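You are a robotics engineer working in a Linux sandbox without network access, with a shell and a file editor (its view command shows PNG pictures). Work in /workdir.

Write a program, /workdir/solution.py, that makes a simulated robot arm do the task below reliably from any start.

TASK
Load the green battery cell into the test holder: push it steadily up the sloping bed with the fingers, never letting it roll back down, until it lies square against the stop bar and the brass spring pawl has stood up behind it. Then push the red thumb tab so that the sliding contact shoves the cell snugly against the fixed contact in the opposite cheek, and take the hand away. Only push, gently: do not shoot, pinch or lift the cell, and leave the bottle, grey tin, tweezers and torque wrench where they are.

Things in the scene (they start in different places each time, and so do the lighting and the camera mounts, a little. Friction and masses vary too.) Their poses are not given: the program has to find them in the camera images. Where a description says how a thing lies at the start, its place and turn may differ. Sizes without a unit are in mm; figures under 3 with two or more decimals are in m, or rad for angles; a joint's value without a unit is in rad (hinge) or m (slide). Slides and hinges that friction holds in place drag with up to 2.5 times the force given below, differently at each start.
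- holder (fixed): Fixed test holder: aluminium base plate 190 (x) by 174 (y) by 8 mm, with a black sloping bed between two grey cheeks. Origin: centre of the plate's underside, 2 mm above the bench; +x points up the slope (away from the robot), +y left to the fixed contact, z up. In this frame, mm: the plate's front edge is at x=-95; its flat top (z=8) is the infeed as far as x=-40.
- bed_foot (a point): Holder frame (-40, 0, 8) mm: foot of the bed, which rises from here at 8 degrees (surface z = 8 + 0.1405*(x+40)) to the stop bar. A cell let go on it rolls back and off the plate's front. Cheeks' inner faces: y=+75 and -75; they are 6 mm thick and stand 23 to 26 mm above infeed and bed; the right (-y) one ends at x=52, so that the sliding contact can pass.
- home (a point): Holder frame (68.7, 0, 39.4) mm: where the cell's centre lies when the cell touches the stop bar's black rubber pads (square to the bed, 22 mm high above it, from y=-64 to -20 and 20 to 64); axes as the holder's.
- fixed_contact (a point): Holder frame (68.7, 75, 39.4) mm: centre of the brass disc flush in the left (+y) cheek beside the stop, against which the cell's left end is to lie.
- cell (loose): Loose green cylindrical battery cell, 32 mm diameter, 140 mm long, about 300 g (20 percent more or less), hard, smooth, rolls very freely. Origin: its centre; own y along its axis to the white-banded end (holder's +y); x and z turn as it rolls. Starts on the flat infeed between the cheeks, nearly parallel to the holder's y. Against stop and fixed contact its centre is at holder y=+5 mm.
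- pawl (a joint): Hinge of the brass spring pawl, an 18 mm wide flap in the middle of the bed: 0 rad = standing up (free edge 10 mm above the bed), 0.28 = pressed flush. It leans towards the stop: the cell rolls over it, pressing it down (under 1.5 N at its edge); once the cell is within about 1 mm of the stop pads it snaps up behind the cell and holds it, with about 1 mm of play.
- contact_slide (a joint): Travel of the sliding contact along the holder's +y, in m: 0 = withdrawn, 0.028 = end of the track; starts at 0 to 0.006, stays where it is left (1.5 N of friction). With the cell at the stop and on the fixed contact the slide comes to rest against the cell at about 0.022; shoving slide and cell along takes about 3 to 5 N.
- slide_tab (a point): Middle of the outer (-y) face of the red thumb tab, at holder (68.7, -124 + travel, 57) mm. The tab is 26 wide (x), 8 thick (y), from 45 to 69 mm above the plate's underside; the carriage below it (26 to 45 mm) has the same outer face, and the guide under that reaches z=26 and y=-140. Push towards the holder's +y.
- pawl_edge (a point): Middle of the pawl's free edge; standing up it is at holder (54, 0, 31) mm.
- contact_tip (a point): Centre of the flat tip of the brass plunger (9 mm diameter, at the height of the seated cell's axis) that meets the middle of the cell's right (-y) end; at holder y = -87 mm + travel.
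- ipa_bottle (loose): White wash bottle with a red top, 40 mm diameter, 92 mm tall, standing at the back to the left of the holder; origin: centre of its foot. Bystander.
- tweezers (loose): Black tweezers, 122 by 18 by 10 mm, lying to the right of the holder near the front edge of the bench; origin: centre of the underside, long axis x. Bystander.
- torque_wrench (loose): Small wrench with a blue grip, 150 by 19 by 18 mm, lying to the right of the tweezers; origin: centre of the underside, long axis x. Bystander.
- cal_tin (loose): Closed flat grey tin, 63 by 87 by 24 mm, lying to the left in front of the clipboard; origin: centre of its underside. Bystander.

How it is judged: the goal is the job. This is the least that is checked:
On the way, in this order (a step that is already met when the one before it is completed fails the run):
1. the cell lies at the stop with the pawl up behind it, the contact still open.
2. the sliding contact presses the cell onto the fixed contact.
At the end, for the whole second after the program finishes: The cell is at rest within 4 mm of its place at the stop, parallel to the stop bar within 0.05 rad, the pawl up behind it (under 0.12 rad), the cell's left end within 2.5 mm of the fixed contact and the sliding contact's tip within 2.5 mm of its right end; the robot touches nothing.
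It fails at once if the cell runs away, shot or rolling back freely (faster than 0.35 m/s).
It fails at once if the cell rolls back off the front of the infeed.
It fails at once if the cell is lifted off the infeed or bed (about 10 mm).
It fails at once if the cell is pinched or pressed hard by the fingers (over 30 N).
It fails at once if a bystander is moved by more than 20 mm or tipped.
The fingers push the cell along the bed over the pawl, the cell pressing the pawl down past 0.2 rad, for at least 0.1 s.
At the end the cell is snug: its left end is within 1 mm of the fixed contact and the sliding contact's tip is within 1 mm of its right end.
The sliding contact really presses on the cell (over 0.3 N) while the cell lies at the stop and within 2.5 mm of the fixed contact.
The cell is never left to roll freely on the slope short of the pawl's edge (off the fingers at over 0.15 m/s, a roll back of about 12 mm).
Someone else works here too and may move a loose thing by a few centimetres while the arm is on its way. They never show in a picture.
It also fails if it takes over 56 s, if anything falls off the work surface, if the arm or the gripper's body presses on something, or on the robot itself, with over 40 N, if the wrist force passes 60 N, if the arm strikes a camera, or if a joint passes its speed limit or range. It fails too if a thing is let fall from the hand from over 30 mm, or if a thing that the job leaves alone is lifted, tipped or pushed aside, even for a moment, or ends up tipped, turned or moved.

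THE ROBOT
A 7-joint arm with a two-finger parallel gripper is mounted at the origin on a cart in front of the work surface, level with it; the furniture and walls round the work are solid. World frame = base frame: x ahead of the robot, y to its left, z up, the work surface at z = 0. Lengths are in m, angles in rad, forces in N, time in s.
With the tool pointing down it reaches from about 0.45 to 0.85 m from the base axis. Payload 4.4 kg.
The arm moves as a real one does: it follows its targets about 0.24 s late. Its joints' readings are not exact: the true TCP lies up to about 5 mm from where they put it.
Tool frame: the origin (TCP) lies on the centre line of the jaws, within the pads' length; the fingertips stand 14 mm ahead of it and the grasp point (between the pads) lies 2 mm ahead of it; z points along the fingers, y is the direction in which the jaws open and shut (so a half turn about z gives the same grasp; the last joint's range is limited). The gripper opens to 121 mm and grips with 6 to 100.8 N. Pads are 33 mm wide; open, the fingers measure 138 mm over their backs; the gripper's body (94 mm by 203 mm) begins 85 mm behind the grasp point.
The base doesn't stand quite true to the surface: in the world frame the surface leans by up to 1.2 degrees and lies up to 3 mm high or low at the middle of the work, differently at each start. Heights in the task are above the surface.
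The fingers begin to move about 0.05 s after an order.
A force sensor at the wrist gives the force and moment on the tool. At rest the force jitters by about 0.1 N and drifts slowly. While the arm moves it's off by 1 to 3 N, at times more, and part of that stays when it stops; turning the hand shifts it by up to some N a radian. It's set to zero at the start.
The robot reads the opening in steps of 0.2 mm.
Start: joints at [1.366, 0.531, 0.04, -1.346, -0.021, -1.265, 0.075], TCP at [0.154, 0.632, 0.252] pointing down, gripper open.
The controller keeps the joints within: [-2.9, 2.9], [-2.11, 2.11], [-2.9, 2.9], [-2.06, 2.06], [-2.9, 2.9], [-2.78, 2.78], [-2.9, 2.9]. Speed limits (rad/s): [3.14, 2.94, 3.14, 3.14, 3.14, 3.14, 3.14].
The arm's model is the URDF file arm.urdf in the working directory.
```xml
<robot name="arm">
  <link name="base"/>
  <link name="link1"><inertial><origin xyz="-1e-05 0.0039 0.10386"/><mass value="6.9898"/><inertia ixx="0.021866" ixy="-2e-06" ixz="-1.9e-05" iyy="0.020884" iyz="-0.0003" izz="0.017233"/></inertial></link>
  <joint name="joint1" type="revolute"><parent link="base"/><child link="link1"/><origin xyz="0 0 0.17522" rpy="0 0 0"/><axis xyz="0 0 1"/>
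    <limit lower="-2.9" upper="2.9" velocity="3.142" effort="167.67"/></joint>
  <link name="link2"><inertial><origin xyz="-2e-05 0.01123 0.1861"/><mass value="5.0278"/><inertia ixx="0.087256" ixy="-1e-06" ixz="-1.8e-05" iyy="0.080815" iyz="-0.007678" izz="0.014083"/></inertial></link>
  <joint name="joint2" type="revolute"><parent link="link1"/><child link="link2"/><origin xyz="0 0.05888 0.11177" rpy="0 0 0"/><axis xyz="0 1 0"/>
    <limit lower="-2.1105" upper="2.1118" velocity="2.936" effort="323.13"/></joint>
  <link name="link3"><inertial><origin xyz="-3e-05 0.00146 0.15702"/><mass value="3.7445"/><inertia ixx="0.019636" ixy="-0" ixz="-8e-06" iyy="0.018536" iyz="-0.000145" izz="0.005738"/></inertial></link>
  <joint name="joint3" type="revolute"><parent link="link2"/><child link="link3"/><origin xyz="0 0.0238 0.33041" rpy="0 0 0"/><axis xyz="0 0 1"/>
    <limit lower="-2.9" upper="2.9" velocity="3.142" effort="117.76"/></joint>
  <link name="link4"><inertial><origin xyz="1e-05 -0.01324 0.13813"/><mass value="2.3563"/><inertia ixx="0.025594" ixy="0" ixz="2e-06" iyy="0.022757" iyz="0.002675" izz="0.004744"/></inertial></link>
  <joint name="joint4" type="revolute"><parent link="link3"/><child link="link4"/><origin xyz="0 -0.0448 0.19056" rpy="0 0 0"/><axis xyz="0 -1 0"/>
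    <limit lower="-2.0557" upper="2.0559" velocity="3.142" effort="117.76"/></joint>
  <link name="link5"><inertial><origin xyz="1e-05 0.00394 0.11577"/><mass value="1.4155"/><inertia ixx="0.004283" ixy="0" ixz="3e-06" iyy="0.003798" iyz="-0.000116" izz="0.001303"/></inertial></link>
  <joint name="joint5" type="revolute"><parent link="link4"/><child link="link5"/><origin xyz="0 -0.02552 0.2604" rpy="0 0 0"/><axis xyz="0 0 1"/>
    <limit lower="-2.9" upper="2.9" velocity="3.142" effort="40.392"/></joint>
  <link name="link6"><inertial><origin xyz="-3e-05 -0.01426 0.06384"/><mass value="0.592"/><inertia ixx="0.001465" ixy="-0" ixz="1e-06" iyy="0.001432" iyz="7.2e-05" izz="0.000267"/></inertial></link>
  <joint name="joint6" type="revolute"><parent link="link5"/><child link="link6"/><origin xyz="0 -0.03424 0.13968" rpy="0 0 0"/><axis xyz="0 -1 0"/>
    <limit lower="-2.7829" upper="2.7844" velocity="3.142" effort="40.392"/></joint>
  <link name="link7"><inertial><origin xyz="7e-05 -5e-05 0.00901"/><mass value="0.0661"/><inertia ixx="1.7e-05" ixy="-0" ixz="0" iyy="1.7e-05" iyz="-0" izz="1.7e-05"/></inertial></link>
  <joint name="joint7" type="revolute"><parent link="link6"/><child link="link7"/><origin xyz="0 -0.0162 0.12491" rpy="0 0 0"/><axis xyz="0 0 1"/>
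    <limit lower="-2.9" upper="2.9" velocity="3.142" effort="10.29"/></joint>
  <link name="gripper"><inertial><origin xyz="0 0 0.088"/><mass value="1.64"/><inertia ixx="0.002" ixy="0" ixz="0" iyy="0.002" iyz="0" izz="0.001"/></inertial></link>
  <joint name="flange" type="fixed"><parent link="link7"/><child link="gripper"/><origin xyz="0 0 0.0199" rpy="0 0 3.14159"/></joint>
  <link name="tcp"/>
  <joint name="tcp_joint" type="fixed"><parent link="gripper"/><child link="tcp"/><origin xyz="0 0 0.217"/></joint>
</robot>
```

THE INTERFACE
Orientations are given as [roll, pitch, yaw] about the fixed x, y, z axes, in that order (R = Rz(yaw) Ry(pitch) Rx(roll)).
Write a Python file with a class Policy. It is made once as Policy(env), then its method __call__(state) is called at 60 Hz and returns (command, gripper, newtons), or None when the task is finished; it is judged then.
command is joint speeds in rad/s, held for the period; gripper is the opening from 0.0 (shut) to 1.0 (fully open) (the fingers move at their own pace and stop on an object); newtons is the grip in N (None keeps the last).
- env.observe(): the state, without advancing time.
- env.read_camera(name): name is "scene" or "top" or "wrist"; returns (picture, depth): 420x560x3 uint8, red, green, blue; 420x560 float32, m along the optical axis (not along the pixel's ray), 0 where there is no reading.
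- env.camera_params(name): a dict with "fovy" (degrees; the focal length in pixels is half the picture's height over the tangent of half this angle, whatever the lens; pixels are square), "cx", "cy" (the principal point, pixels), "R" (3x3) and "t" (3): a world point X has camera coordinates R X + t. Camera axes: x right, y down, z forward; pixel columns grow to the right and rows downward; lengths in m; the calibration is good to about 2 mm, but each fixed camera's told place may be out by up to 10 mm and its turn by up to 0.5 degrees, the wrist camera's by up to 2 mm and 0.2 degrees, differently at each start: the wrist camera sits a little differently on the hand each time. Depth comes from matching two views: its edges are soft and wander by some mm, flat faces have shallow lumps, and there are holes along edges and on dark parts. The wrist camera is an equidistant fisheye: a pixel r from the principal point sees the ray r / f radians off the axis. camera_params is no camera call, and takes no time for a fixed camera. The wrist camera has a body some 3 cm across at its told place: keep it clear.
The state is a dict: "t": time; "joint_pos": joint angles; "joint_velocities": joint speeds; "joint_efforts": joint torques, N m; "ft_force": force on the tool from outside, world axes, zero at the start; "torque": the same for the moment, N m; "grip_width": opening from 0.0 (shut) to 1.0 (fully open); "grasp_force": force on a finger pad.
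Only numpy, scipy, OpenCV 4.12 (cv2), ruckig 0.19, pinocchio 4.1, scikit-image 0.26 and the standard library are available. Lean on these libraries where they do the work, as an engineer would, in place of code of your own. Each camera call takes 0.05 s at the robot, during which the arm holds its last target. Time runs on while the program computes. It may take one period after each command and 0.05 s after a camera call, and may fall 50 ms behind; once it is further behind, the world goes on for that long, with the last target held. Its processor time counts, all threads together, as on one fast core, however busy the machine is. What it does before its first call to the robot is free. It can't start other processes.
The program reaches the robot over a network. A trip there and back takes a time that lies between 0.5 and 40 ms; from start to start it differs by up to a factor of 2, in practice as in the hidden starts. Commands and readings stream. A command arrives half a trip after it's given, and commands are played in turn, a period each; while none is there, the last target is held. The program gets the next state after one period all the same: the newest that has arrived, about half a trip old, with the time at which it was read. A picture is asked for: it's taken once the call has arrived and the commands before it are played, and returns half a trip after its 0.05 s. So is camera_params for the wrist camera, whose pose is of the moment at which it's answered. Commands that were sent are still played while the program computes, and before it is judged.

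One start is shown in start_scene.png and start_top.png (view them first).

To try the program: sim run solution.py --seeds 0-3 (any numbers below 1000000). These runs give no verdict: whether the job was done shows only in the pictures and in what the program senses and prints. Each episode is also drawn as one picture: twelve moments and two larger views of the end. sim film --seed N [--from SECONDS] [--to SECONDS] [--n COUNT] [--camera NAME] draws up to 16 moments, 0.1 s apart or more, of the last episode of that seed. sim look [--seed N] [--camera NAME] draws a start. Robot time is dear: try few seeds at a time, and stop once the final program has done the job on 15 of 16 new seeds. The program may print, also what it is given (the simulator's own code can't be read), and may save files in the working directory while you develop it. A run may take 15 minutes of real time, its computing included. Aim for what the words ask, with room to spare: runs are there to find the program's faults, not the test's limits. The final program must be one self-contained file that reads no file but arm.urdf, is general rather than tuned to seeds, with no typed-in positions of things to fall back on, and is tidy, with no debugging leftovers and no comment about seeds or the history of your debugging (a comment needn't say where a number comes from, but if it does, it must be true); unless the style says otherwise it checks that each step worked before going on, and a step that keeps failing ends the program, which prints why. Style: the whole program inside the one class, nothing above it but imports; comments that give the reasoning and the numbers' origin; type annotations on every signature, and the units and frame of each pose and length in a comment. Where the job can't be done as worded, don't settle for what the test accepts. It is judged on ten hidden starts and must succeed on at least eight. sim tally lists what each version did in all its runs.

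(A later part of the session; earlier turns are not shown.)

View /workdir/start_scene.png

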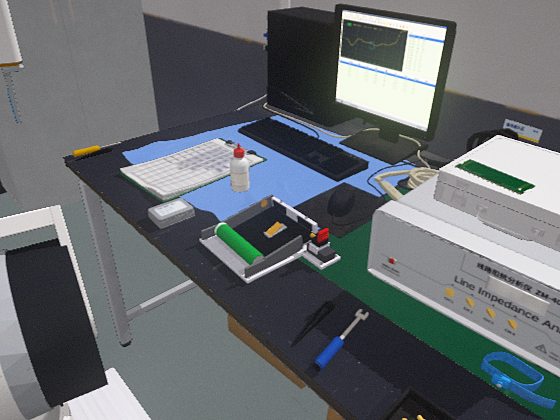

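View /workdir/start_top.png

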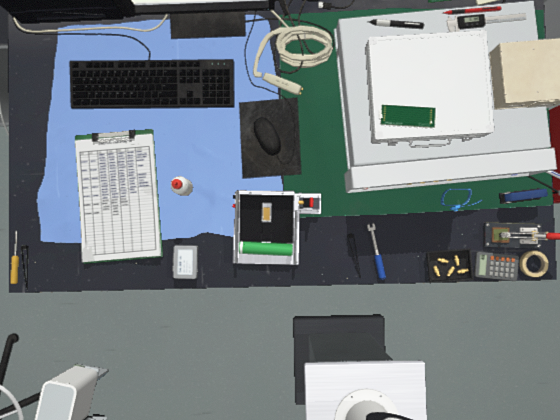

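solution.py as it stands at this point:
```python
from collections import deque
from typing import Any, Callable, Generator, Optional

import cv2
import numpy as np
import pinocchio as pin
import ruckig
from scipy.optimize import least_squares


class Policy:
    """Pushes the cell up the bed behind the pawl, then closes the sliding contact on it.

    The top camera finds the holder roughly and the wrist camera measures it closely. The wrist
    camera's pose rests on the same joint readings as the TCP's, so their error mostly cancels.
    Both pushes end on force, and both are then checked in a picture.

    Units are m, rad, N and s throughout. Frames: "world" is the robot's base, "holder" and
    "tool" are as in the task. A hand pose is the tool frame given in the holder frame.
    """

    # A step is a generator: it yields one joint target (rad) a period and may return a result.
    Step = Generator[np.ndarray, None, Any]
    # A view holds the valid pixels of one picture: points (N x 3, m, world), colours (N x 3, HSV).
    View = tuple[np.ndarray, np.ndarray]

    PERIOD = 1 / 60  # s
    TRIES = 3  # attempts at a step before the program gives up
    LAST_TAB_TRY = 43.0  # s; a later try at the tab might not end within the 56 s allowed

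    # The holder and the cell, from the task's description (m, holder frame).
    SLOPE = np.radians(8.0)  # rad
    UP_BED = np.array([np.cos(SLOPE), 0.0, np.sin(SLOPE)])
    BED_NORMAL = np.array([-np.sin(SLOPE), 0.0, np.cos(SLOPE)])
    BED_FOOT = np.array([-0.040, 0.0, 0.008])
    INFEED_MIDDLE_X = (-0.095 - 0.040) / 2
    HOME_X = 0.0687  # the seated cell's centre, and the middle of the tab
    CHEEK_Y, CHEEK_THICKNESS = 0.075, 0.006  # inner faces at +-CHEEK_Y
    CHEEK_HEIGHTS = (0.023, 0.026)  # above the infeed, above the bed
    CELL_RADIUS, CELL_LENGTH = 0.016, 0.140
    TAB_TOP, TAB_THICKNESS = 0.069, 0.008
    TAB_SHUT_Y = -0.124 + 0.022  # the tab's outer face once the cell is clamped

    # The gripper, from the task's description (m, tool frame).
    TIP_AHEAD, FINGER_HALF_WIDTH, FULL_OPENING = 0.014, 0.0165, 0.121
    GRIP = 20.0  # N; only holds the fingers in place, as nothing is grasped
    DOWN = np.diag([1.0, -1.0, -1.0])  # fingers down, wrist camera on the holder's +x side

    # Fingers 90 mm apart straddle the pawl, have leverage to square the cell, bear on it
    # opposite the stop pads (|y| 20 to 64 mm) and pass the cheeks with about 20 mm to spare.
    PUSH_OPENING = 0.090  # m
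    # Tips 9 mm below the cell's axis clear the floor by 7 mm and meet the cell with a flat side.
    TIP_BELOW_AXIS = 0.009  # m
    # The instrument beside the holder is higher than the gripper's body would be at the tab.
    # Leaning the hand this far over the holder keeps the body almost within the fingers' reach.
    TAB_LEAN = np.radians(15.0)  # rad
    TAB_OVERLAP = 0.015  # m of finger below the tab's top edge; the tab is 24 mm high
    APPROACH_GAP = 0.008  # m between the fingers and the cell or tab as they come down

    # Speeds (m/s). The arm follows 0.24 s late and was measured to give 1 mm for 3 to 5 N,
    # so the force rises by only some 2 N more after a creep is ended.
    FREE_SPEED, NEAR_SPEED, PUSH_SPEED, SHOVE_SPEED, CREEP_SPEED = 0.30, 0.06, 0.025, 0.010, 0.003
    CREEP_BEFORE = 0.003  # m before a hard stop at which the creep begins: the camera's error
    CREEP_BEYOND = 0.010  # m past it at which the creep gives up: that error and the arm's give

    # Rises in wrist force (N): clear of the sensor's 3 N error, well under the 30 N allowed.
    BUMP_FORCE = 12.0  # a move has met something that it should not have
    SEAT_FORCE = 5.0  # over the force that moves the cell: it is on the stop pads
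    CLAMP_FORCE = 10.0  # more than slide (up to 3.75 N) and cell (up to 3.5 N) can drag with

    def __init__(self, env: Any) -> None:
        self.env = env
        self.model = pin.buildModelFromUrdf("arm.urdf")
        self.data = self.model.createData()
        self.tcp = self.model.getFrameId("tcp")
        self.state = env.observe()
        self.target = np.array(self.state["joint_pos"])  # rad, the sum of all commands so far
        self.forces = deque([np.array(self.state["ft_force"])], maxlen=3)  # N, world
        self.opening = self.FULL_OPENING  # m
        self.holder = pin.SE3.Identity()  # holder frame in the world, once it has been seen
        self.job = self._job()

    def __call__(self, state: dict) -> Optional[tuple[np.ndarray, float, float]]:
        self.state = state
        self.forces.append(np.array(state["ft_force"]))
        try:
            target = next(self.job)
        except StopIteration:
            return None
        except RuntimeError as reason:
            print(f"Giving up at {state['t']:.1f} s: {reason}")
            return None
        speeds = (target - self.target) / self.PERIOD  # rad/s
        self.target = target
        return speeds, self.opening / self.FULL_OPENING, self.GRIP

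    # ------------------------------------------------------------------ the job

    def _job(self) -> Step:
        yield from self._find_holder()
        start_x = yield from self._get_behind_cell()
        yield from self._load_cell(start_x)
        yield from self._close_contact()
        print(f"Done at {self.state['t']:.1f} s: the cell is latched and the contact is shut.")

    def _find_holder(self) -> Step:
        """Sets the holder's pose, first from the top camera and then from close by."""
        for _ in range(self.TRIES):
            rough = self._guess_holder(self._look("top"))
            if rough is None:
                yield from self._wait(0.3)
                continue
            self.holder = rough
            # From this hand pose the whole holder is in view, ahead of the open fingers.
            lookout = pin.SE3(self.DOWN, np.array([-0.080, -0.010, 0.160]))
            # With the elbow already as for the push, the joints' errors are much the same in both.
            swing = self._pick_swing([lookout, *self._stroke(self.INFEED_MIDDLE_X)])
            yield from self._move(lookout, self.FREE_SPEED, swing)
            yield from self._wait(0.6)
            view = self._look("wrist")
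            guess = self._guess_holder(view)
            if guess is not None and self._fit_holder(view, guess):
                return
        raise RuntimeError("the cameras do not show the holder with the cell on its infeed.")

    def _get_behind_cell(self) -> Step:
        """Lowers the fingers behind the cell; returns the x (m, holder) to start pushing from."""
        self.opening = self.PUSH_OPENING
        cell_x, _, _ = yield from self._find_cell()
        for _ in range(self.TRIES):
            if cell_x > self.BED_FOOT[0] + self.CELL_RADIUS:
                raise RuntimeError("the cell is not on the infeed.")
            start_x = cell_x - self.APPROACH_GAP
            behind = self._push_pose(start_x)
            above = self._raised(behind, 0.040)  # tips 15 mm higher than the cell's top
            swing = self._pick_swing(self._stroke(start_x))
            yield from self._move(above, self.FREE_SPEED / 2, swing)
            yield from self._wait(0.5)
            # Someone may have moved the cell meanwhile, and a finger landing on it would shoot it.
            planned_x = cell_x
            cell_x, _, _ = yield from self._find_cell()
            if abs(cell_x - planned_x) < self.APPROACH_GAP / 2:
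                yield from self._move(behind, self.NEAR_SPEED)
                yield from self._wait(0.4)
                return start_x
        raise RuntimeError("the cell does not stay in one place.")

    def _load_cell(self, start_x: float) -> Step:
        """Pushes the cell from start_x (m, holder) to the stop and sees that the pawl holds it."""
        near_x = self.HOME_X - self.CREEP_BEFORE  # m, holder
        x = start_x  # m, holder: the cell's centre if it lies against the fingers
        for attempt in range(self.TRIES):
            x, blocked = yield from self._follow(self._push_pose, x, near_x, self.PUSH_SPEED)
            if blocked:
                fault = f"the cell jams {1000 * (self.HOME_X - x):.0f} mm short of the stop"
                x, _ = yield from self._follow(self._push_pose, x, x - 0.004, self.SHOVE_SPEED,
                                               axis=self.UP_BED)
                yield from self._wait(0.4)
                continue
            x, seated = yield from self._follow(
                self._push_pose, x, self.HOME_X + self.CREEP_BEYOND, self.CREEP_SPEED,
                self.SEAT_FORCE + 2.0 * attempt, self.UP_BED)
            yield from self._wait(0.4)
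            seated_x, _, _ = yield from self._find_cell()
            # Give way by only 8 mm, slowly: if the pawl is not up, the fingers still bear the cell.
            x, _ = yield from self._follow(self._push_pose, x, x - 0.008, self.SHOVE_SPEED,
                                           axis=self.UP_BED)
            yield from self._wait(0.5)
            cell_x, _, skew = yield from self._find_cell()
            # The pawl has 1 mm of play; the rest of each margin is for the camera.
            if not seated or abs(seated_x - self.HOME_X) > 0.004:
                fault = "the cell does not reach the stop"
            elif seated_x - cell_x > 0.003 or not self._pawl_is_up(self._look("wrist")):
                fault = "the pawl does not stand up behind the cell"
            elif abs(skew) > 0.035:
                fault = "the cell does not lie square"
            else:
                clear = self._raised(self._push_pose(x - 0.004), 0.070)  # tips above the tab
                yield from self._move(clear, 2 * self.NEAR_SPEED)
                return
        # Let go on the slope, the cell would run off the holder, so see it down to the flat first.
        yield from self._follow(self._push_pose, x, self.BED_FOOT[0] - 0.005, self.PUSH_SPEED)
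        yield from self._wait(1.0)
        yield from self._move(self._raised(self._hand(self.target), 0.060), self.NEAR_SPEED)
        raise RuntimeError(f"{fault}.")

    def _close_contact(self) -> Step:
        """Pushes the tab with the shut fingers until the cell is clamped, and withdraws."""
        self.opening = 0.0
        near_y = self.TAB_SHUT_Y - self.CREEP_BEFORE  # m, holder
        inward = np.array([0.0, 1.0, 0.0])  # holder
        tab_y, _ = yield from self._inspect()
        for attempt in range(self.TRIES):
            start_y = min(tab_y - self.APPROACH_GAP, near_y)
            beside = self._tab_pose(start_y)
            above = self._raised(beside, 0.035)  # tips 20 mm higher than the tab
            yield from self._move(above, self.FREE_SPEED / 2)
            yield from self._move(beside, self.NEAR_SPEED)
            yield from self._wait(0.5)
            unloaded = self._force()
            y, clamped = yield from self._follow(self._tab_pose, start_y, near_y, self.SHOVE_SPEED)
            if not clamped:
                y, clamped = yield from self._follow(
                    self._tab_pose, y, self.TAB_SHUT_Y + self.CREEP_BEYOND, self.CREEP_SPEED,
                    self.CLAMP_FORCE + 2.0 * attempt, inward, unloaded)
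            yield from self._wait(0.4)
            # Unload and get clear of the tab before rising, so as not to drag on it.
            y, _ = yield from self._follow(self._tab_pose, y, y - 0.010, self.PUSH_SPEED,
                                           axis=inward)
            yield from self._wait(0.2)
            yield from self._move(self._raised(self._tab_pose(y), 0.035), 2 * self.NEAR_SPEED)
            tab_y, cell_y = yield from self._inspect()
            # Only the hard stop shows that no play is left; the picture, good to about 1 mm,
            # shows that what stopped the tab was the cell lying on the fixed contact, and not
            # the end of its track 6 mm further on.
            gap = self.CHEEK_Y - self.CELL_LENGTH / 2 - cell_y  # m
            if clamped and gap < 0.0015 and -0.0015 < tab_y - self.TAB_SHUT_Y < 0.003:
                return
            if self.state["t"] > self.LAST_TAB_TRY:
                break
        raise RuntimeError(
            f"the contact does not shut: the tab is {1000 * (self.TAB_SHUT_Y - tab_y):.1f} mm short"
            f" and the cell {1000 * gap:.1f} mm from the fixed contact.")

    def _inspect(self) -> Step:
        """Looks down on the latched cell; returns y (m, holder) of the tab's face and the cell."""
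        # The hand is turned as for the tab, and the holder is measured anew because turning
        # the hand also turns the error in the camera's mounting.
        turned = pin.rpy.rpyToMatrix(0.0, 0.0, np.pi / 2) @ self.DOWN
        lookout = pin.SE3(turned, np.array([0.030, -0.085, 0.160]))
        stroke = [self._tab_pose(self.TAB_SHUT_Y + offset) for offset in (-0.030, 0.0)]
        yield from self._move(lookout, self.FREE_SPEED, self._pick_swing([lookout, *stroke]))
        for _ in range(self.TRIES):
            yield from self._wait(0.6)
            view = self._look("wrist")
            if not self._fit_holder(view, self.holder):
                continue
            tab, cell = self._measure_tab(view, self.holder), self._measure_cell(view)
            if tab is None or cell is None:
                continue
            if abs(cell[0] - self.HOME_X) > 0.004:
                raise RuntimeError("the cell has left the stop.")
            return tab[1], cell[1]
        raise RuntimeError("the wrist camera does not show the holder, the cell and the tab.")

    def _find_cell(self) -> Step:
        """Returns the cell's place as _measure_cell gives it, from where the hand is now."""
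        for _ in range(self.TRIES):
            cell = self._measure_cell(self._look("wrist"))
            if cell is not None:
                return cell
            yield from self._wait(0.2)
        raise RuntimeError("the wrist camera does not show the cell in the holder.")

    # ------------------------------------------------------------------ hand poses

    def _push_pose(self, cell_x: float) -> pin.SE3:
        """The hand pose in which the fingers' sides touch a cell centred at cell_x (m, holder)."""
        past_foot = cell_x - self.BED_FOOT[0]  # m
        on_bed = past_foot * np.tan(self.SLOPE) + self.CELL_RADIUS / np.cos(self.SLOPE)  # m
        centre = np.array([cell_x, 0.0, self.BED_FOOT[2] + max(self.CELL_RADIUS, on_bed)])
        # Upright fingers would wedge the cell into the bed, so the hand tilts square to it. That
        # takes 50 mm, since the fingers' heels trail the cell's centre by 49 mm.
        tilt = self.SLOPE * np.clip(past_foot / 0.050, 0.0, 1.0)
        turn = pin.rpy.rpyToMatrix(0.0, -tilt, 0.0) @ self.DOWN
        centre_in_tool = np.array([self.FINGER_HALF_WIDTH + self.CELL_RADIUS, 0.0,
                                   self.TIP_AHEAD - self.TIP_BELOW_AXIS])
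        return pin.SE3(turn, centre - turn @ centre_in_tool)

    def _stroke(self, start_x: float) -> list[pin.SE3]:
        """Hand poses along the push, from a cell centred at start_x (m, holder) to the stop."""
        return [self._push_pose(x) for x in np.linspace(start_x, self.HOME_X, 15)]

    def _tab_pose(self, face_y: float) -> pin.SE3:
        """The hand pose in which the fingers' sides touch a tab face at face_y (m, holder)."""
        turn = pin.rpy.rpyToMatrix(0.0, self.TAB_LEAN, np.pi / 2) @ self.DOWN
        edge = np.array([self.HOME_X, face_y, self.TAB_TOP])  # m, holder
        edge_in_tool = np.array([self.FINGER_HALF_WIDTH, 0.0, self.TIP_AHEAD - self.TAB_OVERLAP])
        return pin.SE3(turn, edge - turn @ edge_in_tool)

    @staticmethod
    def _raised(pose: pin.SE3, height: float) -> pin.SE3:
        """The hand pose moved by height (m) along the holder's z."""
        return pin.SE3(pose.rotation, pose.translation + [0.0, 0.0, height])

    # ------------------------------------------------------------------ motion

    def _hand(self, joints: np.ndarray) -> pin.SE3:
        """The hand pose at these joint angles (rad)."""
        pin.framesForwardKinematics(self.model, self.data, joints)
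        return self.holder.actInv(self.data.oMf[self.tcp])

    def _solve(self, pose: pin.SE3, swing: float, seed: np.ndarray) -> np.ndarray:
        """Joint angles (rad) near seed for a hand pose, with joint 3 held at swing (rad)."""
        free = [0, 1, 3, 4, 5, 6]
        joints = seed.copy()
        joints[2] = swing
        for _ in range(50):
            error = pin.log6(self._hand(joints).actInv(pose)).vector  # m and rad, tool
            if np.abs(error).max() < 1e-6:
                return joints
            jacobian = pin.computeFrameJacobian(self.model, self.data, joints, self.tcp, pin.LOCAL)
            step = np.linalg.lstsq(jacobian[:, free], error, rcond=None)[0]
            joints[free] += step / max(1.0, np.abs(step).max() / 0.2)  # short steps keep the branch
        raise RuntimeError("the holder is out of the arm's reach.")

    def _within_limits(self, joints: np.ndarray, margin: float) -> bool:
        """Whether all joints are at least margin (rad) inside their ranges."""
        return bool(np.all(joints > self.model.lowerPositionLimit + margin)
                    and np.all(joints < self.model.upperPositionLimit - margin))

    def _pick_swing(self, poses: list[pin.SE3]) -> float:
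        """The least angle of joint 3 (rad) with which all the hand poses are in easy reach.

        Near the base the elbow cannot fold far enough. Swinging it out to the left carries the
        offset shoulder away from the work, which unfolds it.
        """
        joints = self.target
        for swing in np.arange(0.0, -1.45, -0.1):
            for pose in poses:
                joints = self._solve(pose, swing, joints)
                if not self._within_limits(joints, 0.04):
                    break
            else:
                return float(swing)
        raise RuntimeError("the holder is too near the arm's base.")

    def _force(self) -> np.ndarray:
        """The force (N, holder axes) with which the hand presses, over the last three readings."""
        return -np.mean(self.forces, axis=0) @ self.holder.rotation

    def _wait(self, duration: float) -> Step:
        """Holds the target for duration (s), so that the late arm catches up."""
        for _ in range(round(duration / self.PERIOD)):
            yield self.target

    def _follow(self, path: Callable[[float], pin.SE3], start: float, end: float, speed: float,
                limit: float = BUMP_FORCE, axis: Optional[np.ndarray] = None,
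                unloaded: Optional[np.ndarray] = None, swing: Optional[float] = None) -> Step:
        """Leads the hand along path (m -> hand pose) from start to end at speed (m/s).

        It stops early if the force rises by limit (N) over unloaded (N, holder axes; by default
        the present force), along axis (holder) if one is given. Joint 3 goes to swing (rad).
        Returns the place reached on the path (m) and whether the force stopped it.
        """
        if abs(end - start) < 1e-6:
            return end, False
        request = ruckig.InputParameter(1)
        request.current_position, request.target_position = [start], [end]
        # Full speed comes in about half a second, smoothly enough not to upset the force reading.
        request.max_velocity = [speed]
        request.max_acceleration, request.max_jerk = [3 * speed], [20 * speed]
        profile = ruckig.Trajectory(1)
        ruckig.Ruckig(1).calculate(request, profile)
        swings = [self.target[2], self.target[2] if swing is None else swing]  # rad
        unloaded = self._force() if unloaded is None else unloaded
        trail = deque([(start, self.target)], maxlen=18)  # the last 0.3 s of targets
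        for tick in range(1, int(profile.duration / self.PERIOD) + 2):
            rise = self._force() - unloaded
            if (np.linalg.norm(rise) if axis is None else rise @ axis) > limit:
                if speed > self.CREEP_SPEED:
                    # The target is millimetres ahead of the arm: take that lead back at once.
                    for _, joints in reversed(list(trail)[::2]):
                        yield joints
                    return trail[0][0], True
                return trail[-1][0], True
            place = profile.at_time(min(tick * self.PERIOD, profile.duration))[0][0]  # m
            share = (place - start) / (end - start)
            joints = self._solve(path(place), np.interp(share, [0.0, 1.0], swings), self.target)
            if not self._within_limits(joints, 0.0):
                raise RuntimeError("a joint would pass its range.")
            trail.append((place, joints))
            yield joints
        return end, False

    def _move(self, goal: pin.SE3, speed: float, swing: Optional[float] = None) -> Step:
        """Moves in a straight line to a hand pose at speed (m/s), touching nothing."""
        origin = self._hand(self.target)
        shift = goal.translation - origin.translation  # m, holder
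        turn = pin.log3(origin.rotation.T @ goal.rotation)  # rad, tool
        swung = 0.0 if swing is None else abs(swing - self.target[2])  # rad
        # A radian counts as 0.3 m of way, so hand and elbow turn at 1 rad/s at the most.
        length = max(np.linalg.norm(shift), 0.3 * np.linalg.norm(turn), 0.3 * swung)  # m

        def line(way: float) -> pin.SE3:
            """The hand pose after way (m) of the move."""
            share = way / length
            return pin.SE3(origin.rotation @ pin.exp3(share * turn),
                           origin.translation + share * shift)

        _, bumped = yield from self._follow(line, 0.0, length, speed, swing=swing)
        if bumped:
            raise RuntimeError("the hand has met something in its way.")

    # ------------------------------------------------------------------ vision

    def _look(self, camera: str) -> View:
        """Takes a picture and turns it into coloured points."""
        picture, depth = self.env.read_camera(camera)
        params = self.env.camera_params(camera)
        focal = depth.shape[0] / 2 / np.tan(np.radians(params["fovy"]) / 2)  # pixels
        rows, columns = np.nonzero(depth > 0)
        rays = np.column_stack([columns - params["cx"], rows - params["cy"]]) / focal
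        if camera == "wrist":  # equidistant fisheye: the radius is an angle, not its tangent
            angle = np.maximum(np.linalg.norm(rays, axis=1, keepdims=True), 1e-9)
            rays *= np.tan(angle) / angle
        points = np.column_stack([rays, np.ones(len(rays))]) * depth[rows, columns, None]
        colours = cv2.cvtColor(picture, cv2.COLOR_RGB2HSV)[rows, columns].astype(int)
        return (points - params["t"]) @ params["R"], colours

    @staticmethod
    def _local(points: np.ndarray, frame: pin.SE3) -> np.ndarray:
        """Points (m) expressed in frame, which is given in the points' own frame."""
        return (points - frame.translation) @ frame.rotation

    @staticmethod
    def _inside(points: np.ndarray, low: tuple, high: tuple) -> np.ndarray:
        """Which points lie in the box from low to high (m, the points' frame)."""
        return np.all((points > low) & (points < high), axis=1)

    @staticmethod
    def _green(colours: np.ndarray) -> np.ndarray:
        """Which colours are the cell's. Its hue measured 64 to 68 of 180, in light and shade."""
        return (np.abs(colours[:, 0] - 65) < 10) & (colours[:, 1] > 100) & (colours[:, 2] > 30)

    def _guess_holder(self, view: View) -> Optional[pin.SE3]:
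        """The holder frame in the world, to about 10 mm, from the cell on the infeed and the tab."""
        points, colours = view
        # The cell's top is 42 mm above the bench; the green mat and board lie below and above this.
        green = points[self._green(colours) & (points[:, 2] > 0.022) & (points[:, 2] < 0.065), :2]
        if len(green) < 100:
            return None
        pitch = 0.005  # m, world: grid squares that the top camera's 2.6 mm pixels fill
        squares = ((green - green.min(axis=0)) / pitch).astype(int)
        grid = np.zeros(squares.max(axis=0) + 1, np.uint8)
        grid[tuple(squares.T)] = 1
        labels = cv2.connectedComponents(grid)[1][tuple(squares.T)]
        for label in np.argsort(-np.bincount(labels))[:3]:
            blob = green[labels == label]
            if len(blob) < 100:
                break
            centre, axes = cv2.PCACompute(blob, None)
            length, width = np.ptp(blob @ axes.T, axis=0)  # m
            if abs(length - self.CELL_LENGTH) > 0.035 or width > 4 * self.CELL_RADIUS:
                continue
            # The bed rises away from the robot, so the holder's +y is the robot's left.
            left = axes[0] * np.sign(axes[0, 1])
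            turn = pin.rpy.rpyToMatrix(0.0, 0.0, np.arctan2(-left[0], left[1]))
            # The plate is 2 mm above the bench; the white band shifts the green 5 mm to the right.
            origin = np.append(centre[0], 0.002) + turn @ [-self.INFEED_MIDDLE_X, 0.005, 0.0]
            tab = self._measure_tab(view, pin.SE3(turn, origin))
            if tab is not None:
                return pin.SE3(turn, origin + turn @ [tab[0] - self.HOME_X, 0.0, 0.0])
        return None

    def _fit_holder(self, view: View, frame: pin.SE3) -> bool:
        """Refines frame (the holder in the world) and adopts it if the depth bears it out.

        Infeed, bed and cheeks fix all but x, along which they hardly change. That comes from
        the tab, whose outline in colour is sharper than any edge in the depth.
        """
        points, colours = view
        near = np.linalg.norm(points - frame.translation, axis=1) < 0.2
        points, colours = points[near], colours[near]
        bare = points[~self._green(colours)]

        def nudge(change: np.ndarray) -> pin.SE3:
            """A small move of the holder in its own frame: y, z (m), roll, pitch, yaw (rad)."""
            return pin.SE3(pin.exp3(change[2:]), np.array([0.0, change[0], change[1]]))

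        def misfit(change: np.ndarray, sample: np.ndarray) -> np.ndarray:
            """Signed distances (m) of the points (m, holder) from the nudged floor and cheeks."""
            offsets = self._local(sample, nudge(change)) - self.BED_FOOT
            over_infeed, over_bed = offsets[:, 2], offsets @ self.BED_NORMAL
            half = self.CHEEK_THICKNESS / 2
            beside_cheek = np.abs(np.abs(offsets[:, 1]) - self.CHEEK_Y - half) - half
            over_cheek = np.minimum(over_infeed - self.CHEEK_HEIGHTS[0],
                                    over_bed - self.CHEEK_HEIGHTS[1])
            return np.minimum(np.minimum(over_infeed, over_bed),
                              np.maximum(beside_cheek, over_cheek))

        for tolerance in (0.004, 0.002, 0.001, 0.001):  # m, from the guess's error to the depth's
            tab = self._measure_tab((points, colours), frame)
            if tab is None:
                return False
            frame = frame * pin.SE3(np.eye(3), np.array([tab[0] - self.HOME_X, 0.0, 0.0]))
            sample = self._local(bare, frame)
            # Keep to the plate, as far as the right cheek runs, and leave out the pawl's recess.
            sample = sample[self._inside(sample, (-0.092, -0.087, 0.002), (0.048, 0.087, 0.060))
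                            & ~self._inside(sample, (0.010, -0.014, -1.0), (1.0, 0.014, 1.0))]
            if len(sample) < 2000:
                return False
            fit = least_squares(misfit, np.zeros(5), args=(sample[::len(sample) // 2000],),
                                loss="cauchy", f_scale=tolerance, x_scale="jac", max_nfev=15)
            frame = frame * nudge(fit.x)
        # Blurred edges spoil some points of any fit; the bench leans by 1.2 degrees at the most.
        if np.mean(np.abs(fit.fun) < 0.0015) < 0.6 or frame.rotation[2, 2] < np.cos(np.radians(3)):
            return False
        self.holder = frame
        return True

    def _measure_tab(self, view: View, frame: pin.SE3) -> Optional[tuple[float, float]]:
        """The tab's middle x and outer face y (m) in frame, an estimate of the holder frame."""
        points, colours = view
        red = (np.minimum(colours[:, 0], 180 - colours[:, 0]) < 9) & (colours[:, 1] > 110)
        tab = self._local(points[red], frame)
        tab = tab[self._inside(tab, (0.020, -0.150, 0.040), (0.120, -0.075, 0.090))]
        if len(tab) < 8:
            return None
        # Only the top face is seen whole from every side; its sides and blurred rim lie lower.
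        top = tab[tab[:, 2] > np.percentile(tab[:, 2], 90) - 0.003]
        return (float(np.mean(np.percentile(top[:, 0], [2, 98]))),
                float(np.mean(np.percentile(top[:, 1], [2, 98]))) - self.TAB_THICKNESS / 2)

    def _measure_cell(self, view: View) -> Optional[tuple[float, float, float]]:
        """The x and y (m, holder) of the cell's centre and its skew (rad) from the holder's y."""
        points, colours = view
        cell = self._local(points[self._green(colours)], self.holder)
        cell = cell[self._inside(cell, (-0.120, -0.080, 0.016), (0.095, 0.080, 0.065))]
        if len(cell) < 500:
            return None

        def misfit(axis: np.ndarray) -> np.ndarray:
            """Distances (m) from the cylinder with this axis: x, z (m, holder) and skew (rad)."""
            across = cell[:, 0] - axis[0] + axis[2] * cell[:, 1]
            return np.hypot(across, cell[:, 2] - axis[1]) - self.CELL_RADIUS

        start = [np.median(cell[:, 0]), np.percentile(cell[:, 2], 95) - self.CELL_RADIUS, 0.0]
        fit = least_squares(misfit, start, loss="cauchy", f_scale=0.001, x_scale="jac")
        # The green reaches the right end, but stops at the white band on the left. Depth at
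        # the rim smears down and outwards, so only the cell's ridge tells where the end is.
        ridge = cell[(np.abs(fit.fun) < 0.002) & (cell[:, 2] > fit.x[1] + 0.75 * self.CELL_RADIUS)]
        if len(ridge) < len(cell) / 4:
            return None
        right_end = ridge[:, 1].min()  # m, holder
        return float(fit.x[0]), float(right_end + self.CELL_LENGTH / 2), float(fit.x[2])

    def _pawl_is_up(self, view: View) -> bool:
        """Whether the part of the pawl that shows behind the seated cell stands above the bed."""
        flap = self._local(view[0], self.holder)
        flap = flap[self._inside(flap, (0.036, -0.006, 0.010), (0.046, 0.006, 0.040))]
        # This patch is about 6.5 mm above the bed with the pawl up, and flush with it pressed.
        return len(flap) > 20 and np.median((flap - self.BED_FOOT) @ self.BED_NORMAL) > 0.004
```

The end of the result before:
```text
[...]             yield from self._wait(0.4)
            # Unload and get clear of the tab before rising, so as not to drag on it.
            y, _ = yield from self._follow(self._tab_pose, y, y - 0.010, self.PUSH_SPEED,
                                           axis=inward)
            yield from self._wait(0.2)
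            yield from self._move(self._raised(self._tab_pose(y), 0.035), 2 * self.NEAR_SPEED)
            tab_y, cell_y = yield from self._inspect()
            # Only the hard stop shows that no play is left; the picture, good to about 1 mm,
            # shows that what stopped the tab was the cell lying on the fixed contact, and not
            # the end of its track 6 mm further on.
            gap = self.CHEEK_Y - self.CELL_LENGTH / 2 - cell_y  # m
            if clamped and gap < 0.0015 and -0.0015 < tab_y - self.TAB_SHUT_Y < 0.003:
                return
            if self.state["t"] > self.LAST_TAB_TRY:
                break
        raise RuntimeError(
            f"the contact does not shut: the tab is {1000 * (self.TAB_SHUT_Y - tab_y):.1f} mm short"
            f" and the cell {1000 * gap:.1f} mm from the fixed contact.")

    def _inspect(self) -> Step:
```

```bash
cd /workdir; python3 - <<'E'
s=open('solution.py').read()
def rep(a,b):
    global s
    assert s.count(a)==1,a
    s=s.replace(a,b)
rep('''    # The instrument beside the holder is higher than the gripper's body would be at the tab.
    # Leaning the hand this far over the holder keeps the body almost within the fingers' reach.
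''','''    # The instrument beside the holder, measured at about 155 mm high, can be in the way of an
    # upright gripper's body at the tab. This lean over the holder draws the body's outer edge
    # in and lifts it to about 165 mm.
''')
rep("Its hue measured 64 to 68 of 180, in light and shade.","Its hue measured about 66 of 180, in light and shade.")
rep('''"""The holder frame in the world, to about 10 mm, from the cell on the infeed and the tab."""''','''"""The holder frame in the world, to 10 or 20 mm, from the unloaded cell and the tab."""''')
rep('''            lookout = pin.SE3(self.DOWN, np.array([-0.080, -0.010, 0.160]))
''','''            lookout = pin.SE3(self.DOWN, np.array([-0.080, -0.010, 0.160]))  # m, holder
''')
rep('''        lookout = pin.SE3(turned, np.array([0.030, -0.085, 0.160]))
''','''        lookout = pin.SE3(turned, np.array([0.030, -0.085, 0.160]))  # m, holder
        # The tab's stroke: its 22 mm of travel and the gap before it.
''')
rep('''        cell_x, _, _ = yield from self._find_cell()
        for _ in''','''        cell_x, _, _ = yield from self._find_cell()  # m, holder
        for _ in''')
rep('''            start_x = cell_x - self.APPROACH_GAP
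            behind = self._push_pose(start_x)
''','''            start_x = cell_x - self.APPROACH_GAP  # m, holder
            behind = self._push_pose(start_x)  # hand pose
''')
rep("0.040)  # tips 15 mm higher than the cell's top","0.040)  # hand pose, tips 15 mm higher than the cell")
rep("planned_x = cell_x\n","planned_x = cell_x  # m, holder\n")
rep("seated_x, _, _ = yield from self._find_cell()\n","seated_x, _, _ = yield from self._find_cell()  # m, holder\n")
rep("cell_x, _, skew = yield from self._find_cell()\n","cell_x, _, skew = yield from self._find_cell()  # m, holder; rad\n")
rep('''            # The pawl has 1 mm of play; the rest of each margin is for the camera.
''','''            # The pawl has 1 mm of play; the rest of that margin is for the camera. The task
            # allows 4 mm from the stop and a skew of 0.05 rad.
''')
rep('''                clear = self._raised(self._push_pose(x - 0.004), 0.070)  # tips above the tab
''','''                # Hand pose with the tips higher than the tab, so that the hand can turn.
                clear = self._raised(self._push_pose(x - 0.004), 0.070)
''')
rep("        tab_y, _ = yield from self._inspect()\n","        tab_y, _ = yield from self._inspect()  # m, holder\n")
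rep('''near_y)
            beside = self._tab_pose(start_y)
''','''near_y)  # m, holder
            beside = self._tab_pose(start_y)  # hand pose
''')
rep("0.035)  # tips 20 mm higher than the tab","0.035)  # hand pose, tips 20 mm higher than the tab")
rep("            unloaded = self._force()\n","            unloaded = self._force()  # N, holder axes\n")
rep("            tab_y, cell_y = yield from self._inspect()\n","            tab_y, cell_y = yield from self._inspect()  # m, holder\n")
rep('''        centre = np.array([cell_x, 0.0, self.BED_FOOT[2] + max(self.CELL_RADIUS, on_bed)])
''','''        height = self.BED_FOOT[2] + max(self.CELL_RADIUS, on_bed)  # m, holder
        centre = np.array([cell_x, 0.0, height])  # m, holder
''')
rep("0.0, 1.0)\n        turn =","0.0, 1.0)  # rad\n        turn =")
rep('''self.TIP_AHEAD - self.TIP_BELOW_AXIS])
''','''self.TIP_AHEAD - self.TIP_BELOW_AXIS])  # m, tool
''')
rep('''        edge_in_tool = np.array([self.FINGER_HALF_WIDTH, 0.0, self.TIP_AHEAD - self.TAB_OVERLAP])
''','''        edge_in_tool = np.array([self.FINGER_HALF_WIDTH, 0.0,
                                 self.TIP_AHEAD - self.TAB_OVERLAP])  # m, tool
''')
rep("        origin = self._hand(self.target)\n","        origin = self._hand(self.target)  # hand pose\n")
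rep('''            origin = np.append(centre[0], 0.002) + turn @ [-self.INFEED_MIDDLE_X, 0.005, 0.0]
''','''            origin = (np.append(centre[0], 0.002)
                      + turn @ [-self.INFEED_MIDDLE_X, 0.005, 0.0])  # m, world
''')
rep("axis=1) < 0.2\n","axis=1) < 0.2  # m\n")
rep("            sample = self._local(bare, frame)\n","            sample = self._local(bare, frame)  # m, holder\n")
rep('''        tab = self._local(points[red], frame)
''','''        tab = self._local(points[red], frame)  # m, holder
        # The tab's whole track, widened for the error of a first guess of the frame.
''')
rep('''        cell = self._local(points[self._green(colours)], self.holder)
''','''        cell = self._local(points[self._green(colours)], self.holder)  # m, holder
        # Between the cheeks, and above the green mat on the bench.
''')
rep("        flap = self._local(view[0], self.holder)\n","        flap = self._local(view[0], self.holder)  # m, holder\n")
rep("# This patch is about 6.5 mm above the bed with the pawl up, and flush with it pressed.","# This patch measured about 6 mm above the bed with the pawl up; pressed, it is flush.")
rep('''    def _job(self) -> Step:
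''','''    def _job(self) -> Step:
        """All the steps in order; one that keeps failing raises RuntimeError with the reason."""
''')
rep("    # The holder and the cell, from","    # The holder and the cell, from") 
rep('''    TRIES = 3  # attempts at a step before the program gives up
''','''    TRIES = 3  # attempts at a step before the program gives up; each push is 2 N firmer
''')
open('solution.py','w').write(s)
E
awk 'length>100' solution.py
cat solution.py devtail.py > dev.py; cat >> dev.py <<'E'
    def _find_cell(self):
        c=yield from super()._find_cell()
        if not hasattr(self,'lied'): self.lied=1; return (c[0]+0.02,)+c[1:]
        return c
E
sim run dev.py --seeds 0
```

```text
seed 0: ran (36.26 s, 0.68 s of it while the program computed)
  peaks (forces smoothed over 0.04 s; joint_speed as a share of its limit): {'wrist_N': 11.61, 'joint_speed': 0.33}
  printed:
    3.0 fit True [501.4 220.7   6.5] [ 0.73  0.32 -2.82] tab [  68.5 -119.3]
    3.0 cell [-55.3   3.7  24.2]
    4.9 cell [-55.4   3.3  25.6]
    6.2 cell [-55.4   3.6  27.2]
    8.0-13.6 _push_pose 65.7 False [-0.8  1.2 -0.1] q3 -0.3
    13.6-15.9 _push_pose 71.8 True [ 4.5  0.9 -2.1] q3 -0.3
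    16.3 cell [69.7  3.2  1.9]
    16.3-17.8 _push_pose 63.8 False [-0.8  1.1  0.1] q3 -0.3
    18.3 cell [68.7  3.4  2.1]
    pawl 272 5.8
    22.3 fit True [502.7 220.7   6.6] [ 0.46  0.45 -2.53] tab [  68.6 -120. ]
    22.3 cell [68.3  2.8 -4.2]
    25.2-28.0 _tab_pose -105.0 False [ 0.1  2.4 -0. ] q3 -0.0
    28.0-31.0 _tab_pose -97.0 True [-2.2 10.1  1.1] q3 -0.0
    31.4-32.3 _tab_pose -107.0 False [ 0.5 -0.3  0.7] q3 -0.0
    34.6 fit True [502.5 220.8   6.7] [ 0.47  0.46 -2.57] tab [  68.5 -101.2]
    34.6 cell [68.5  5.2 -3.2]
    Done at 34.6 s: the cell is latched and the contact is shut.
    data/run_502_220.pkl
seed 0 drawn, picture: /workdir/pics/film_32_0.png
1 run
```

```bash
cd /workdir; sim run solution.py --seeds 100-115; sim tally
```

```text
seed 100: ran (34.03 s, 0.64 s of it while the program computed)
  peaks (forces smoothed over 0.04 s; joint_speed as a share of its limit): {'wrist_N': 10.94, 'joint_speed': 0.38}
  printed:
    Done at 32.6 s: the cell is latched and the contact is shut.
seed 101: ran (34.58 s, 0.67 s of it while the program computed)
  peaks (forces smoothed over 0.04 s; joint_speed as a share of its limit): {'wrist_N': 11.61, 'joint_speed': 0.33}
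  printed:
    Done at 33.1 s: the cell is latched and the contact is shut.
seed 102: ran (32.15 s, 0.36 s of it while the program computed)
  peaks (forces smoothed over 0.04 s; joint_speed as a share of its limit): {'wrist_N': 10.83, 'joint_speed': 0.37}
  printed:
    Done at 30.7 s: the cell is latched and the contact is shut.
seed 103: ran (33.9 s, 0.3 s of it while the program computed)
  peaks (forces smoothed over 0.04 s; joint_speed as a share of its limit): {'wrist_N': 11.82, 'joint_speed': 0.32}
  printed:
    Done at 32.5 s: the cell is latched and the contact is shut.
seed 104: ran (33.34 s, 0.3 s of it while the program computed)
  peaks (forces smoothed over 0.04 s; joint_speed as a share of its limit): {'wrist_N': 10.91, 'joint_speed': 0.38}
  printed:
    Done at 31.9 s: the cell is latched and the contact is shut.
seed 105: ran (33.26 s, 0.49 s of it while the program computed)
  peaks (forces smoothed over 0.04 s; joint_speed as a share of its limit): {'wrist_N': 11.61, 'joint_speed': 0.31}
  printed:
    Done at 31.8 s: the cell is latched and the contact is shut.
seed 106: ran (32.92 s, 0.55 s of it while the program computed)
  peaks (forces smoothed over 0.04 s; joint_speed as a share of its limit): {'wrist_N': 11.2, 'joint_speed': 0.38}
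  printed:
    Done at 31.5 s: the cell is latched and the contact is shut.
seed 107: ran (33.47 s, 0.38 s of it while the program computed)
  peaks (forces smoothed over 0.04 s; joint_speed as a share of its limit): {'wrist_N': 11.68, 'joint_speed': 0.33}
  printed:
    Done at 32.0 s: the cell is latched and the contact is shut.
seed 108: ran (35.11 s, 0.3 s of it while the program computed)
  peaks (forces smoothed over 0.04 s; joint_speed as a share of its limit): {'wrist_N': 12.24, 'joint_speed': 0.29}
  printed:
    Done at 33.6 s: the cell is latched and the contact is shut.
seed 109: ran (33.32 s, 0.48 s of it while the program computed)
  peaks (forces smoothed over 0.04 s; joint_speed as a share of its limit): {'wrist_N': 11.41, 'joint_speed': 0.38}
  printed:
    Done at 31.8 s: the cell is latched and the contact is shut.
seed 110: ran (34.84 s, 0.65 s of it while the program computed)
  peaks (forces smoothed over 0.04 s; joint_speed as a share of its limit): {'wrist_N': 12.07, 'joint_speed': 0.27}
  printed:
    Done at 33.3 s: the cell is latched and the contact is shut.
seed 111: ran (33.62 s, 0.53 s of it while the program computed)
  peaks (forces smoothed over 0.04 s; joint_speed as a share of its limit): {'wrist_N': 11.55, 'joint_speed': 0.36}
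  printed:
    Done at 32.1 s: the cell is latched and the contact is shut.
seed 112: ran (34.03 s, 0.5 s of it while the program computed)
  peaks (forces smoothed over 0.04 s; joint_speed as a share of its limit): {'wrist_N': 11.21, 'joint_speed': 0.39}
  printed:
    Done at 32.6 s: the cell is latched and the contact is shut.
seed 113: ran (32.92 s, 0.76 s of it while the program computed)
  peaks (forces smoothed over 0.04 s; joint_speed as a share of its limit): {'wrist_N': 11.73, 'joint_speed': 0.36}
  printed:
    Done at 31.5 s: the cell is latched and the contact is shut.
seed 114: ran (34.28 s, 0.54 s of it while the program computed)
  peaks (forces smoothed over 0.04 s; joint_speed as a share of its limit): {'wrist_N': 12.08, 'joint_speed': 0.3}
  printed:
    Done at 32.8 s: the cell is latched and the contact is shut.
seed 115: ran (33.36 s, 0.59 s of it while the program computed)
  peaks (forces smoothed over 0.04 s; joint_speed as a share of its limit): {'wrist_N': 11.43, 'joint_speed': 0.36}
  printed:
    Done at 31.9 s: the cell is latched and the contact is shut.
seed 100 drawn, picture: /workdir/pics/film_48_100.png
seed 101 drawn, picture: /workdir/pics/film_48_101.png
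seed 102 drawn, picture: /workdir/pics/film_48_102.png
seed 103 drawn, picture: /workdir/pics/film_48_103.png
seed 104 drawn, picture: /workdir/pics/film_48_104.png
seed 105 drawn, picture: /workdir/pics/film_48_105.png
seed 106 drawn, picture: /workdir/pics/film_48_106.png
seed 107 drawn, picture: /workdir/pics/film_48_107.png
seed 108 drawn, picture: /workdir/pics/film_48_108.png
seed 109 drawn, picture: /workdir/pics/film_48_109.png
seed 110 drawn, picture: /workdir/pics/film_48_110.png
seed 111 drawn, picture: /workdir/pics/film_48_111.png
seed 112 drawn, picture: /workdir/pics/film_48_112.png
seed 113 drawn, picture: /workdir/pics/film_48_113.png
seed 114 drawn, picture: /workdir/pics/film_48_114.png
seed 115 drawn, picture: /workdir/pics/film_48_115.png
16 run
version 1, probe0.py: 4 runs, on seeds 0-3; peak wrist force 0 N, highest fall 0 mm, largest shift of a thing to be left alone 0 mm
version 2, probe1.py: 2 runs, on seeds 0-1; peak wrist force 1 N, highest fall 0 mm, largest shift of a thing to be left alone 0 mm
version 3, probe0.py: 12 runs, on seeds 4-15; peak wrist force 0 N, highest fall 0 mm, largest shift of a thing to be left alone 0 mm
version 4, dev.py: 2 runs, on seeds 0-1; peak wrist force 14 N, highest fall 0 mm, largest shift of a thing to be left alone 0 mm
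version 5, dev.py: 4 runs, on seeds 2-5; peak wrist force 14 N, highest fall 0 mm, largest shift of a thing to be left alone 0 mm
version 6, dev.py: 6 runs, on seeds 6-11; peak wrist force 12 N, highest fall 0 mm, largest shift of a thing to be left alone 0 mm
version 7, dev.py: 1 runs, on seeds 12; peak wrist force 4 N, highest fall 0 mm, largest shift of a thing to be left alone 0 mm
version 8, dev.py: 1 runs, on seeds 0; peak wrist force 12 N, highest fall 0 mm, largest shift of a thing to be left alone 0 mm
version 9, solution.py as it stands: 16 runs, on seeds 100-115; peak wrist force 12 N, highest fall 0 mm, largest shift of a thing to be left alone 0 mm
```

```bash
cd /workdir; python3 - <<'E'
import cv2,numpy as np
T=[]
for s in range(100,116):
    I=cv2.imread(f'pics/film_48_{s}.png')[675:,:600];a=cv2.resize(I[75:275,190:390],None,fx=2,fy=2,interpolation=cv2.INTER_CUBIC);cv2.putText(a,str(s),(3,18),0,.6,(0,255,255),2);T.append(a)
cv2.imwrite('pics/ends.png',np.vstack([np.hstack(T[i:i+4]) for i in range(0,16,4)]))
E
mkdir -p scratch; mv v?.py probe?.py plot.py sweep.py dev.py devtail.py data old scratch/; rm -rf __pycache__; ls
```

View /workdir/pics/ends.png

```text
arm.urdf
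pics
scratch
solution.py
start_scene.png
start_top.png
```

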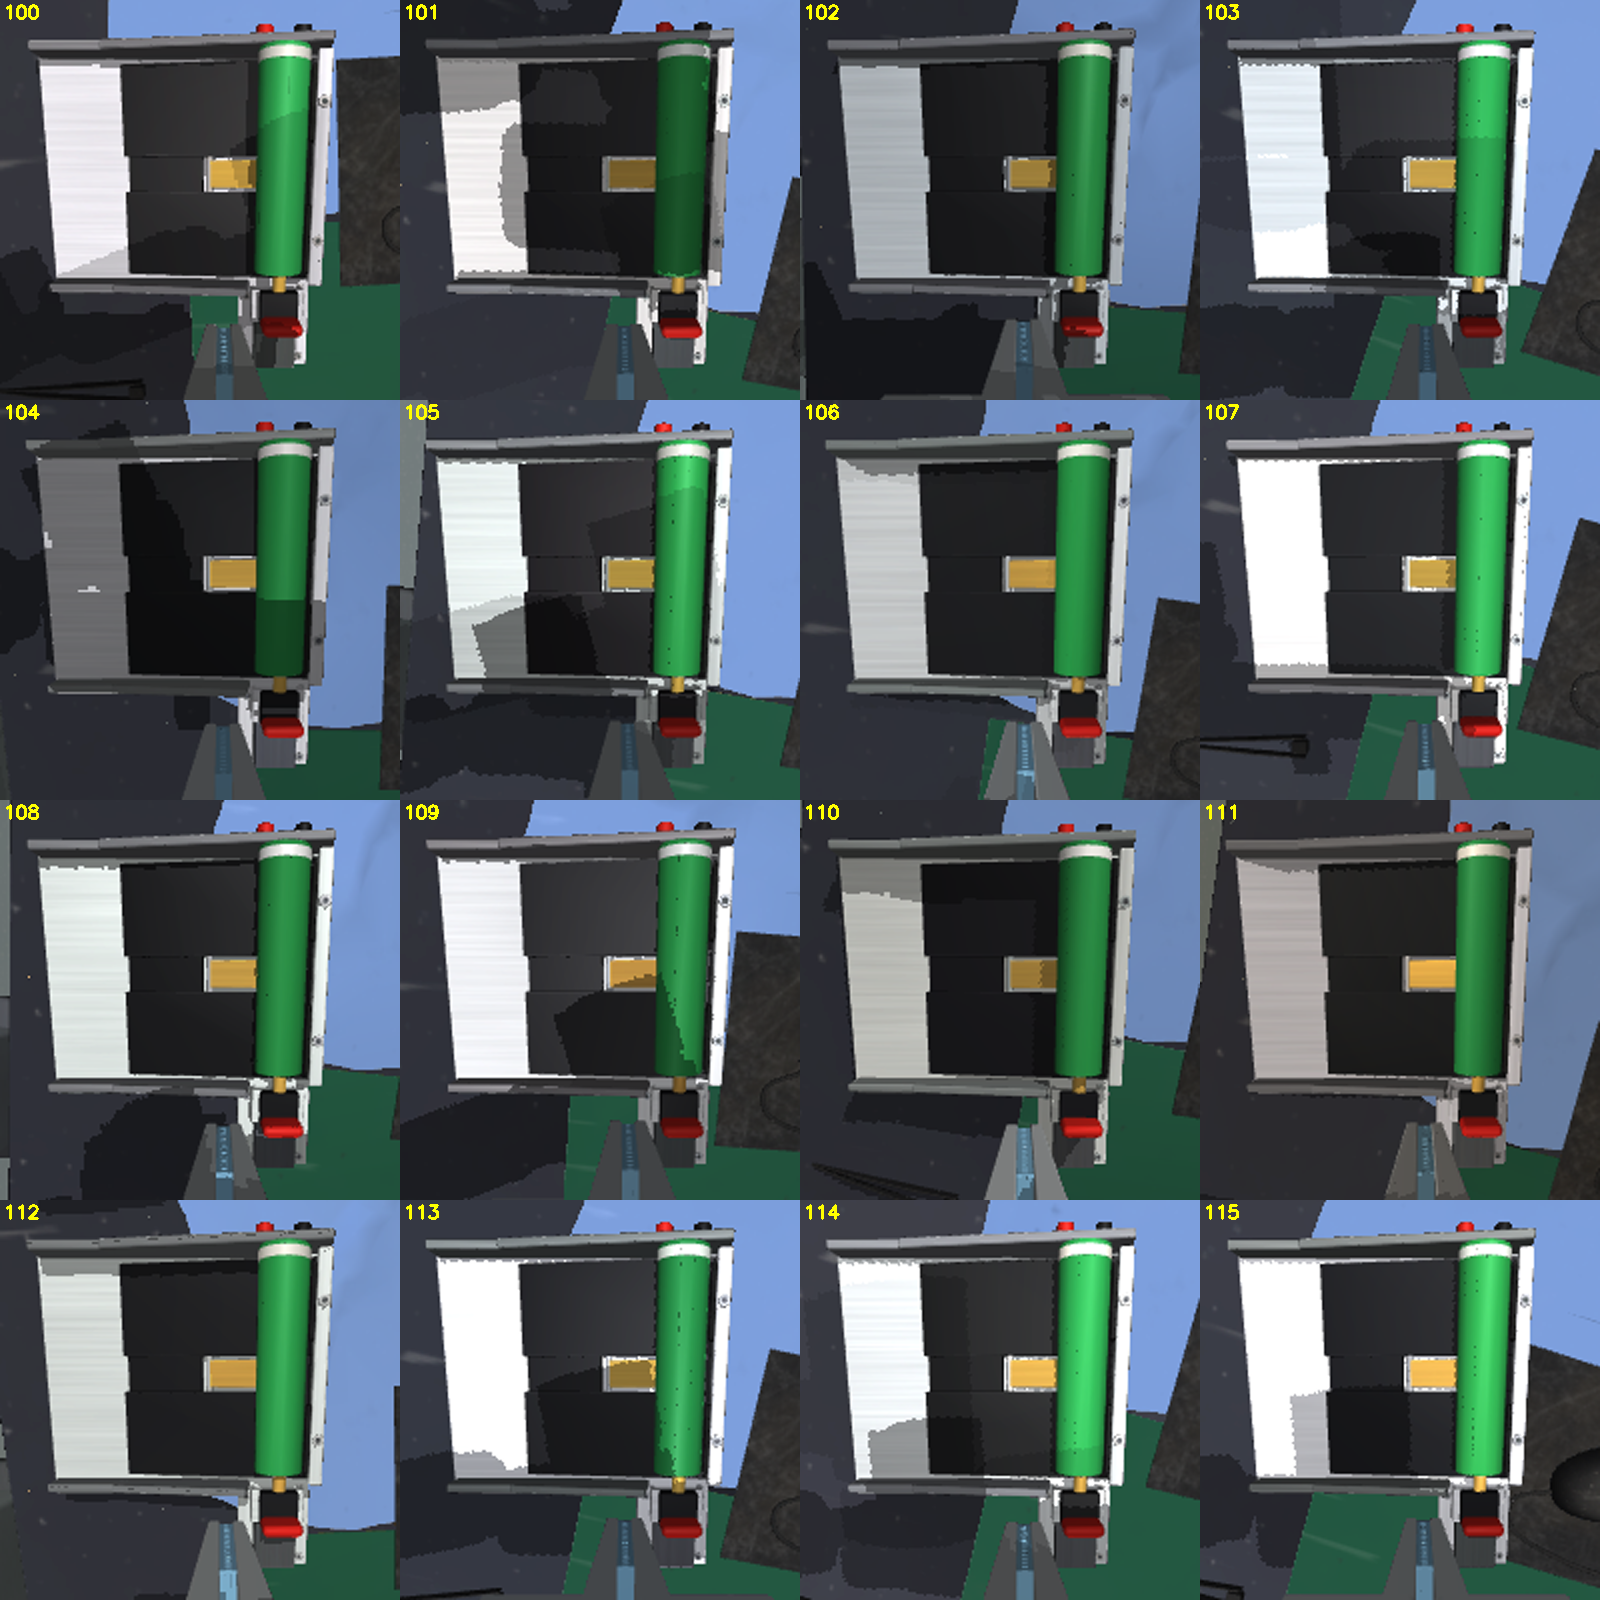

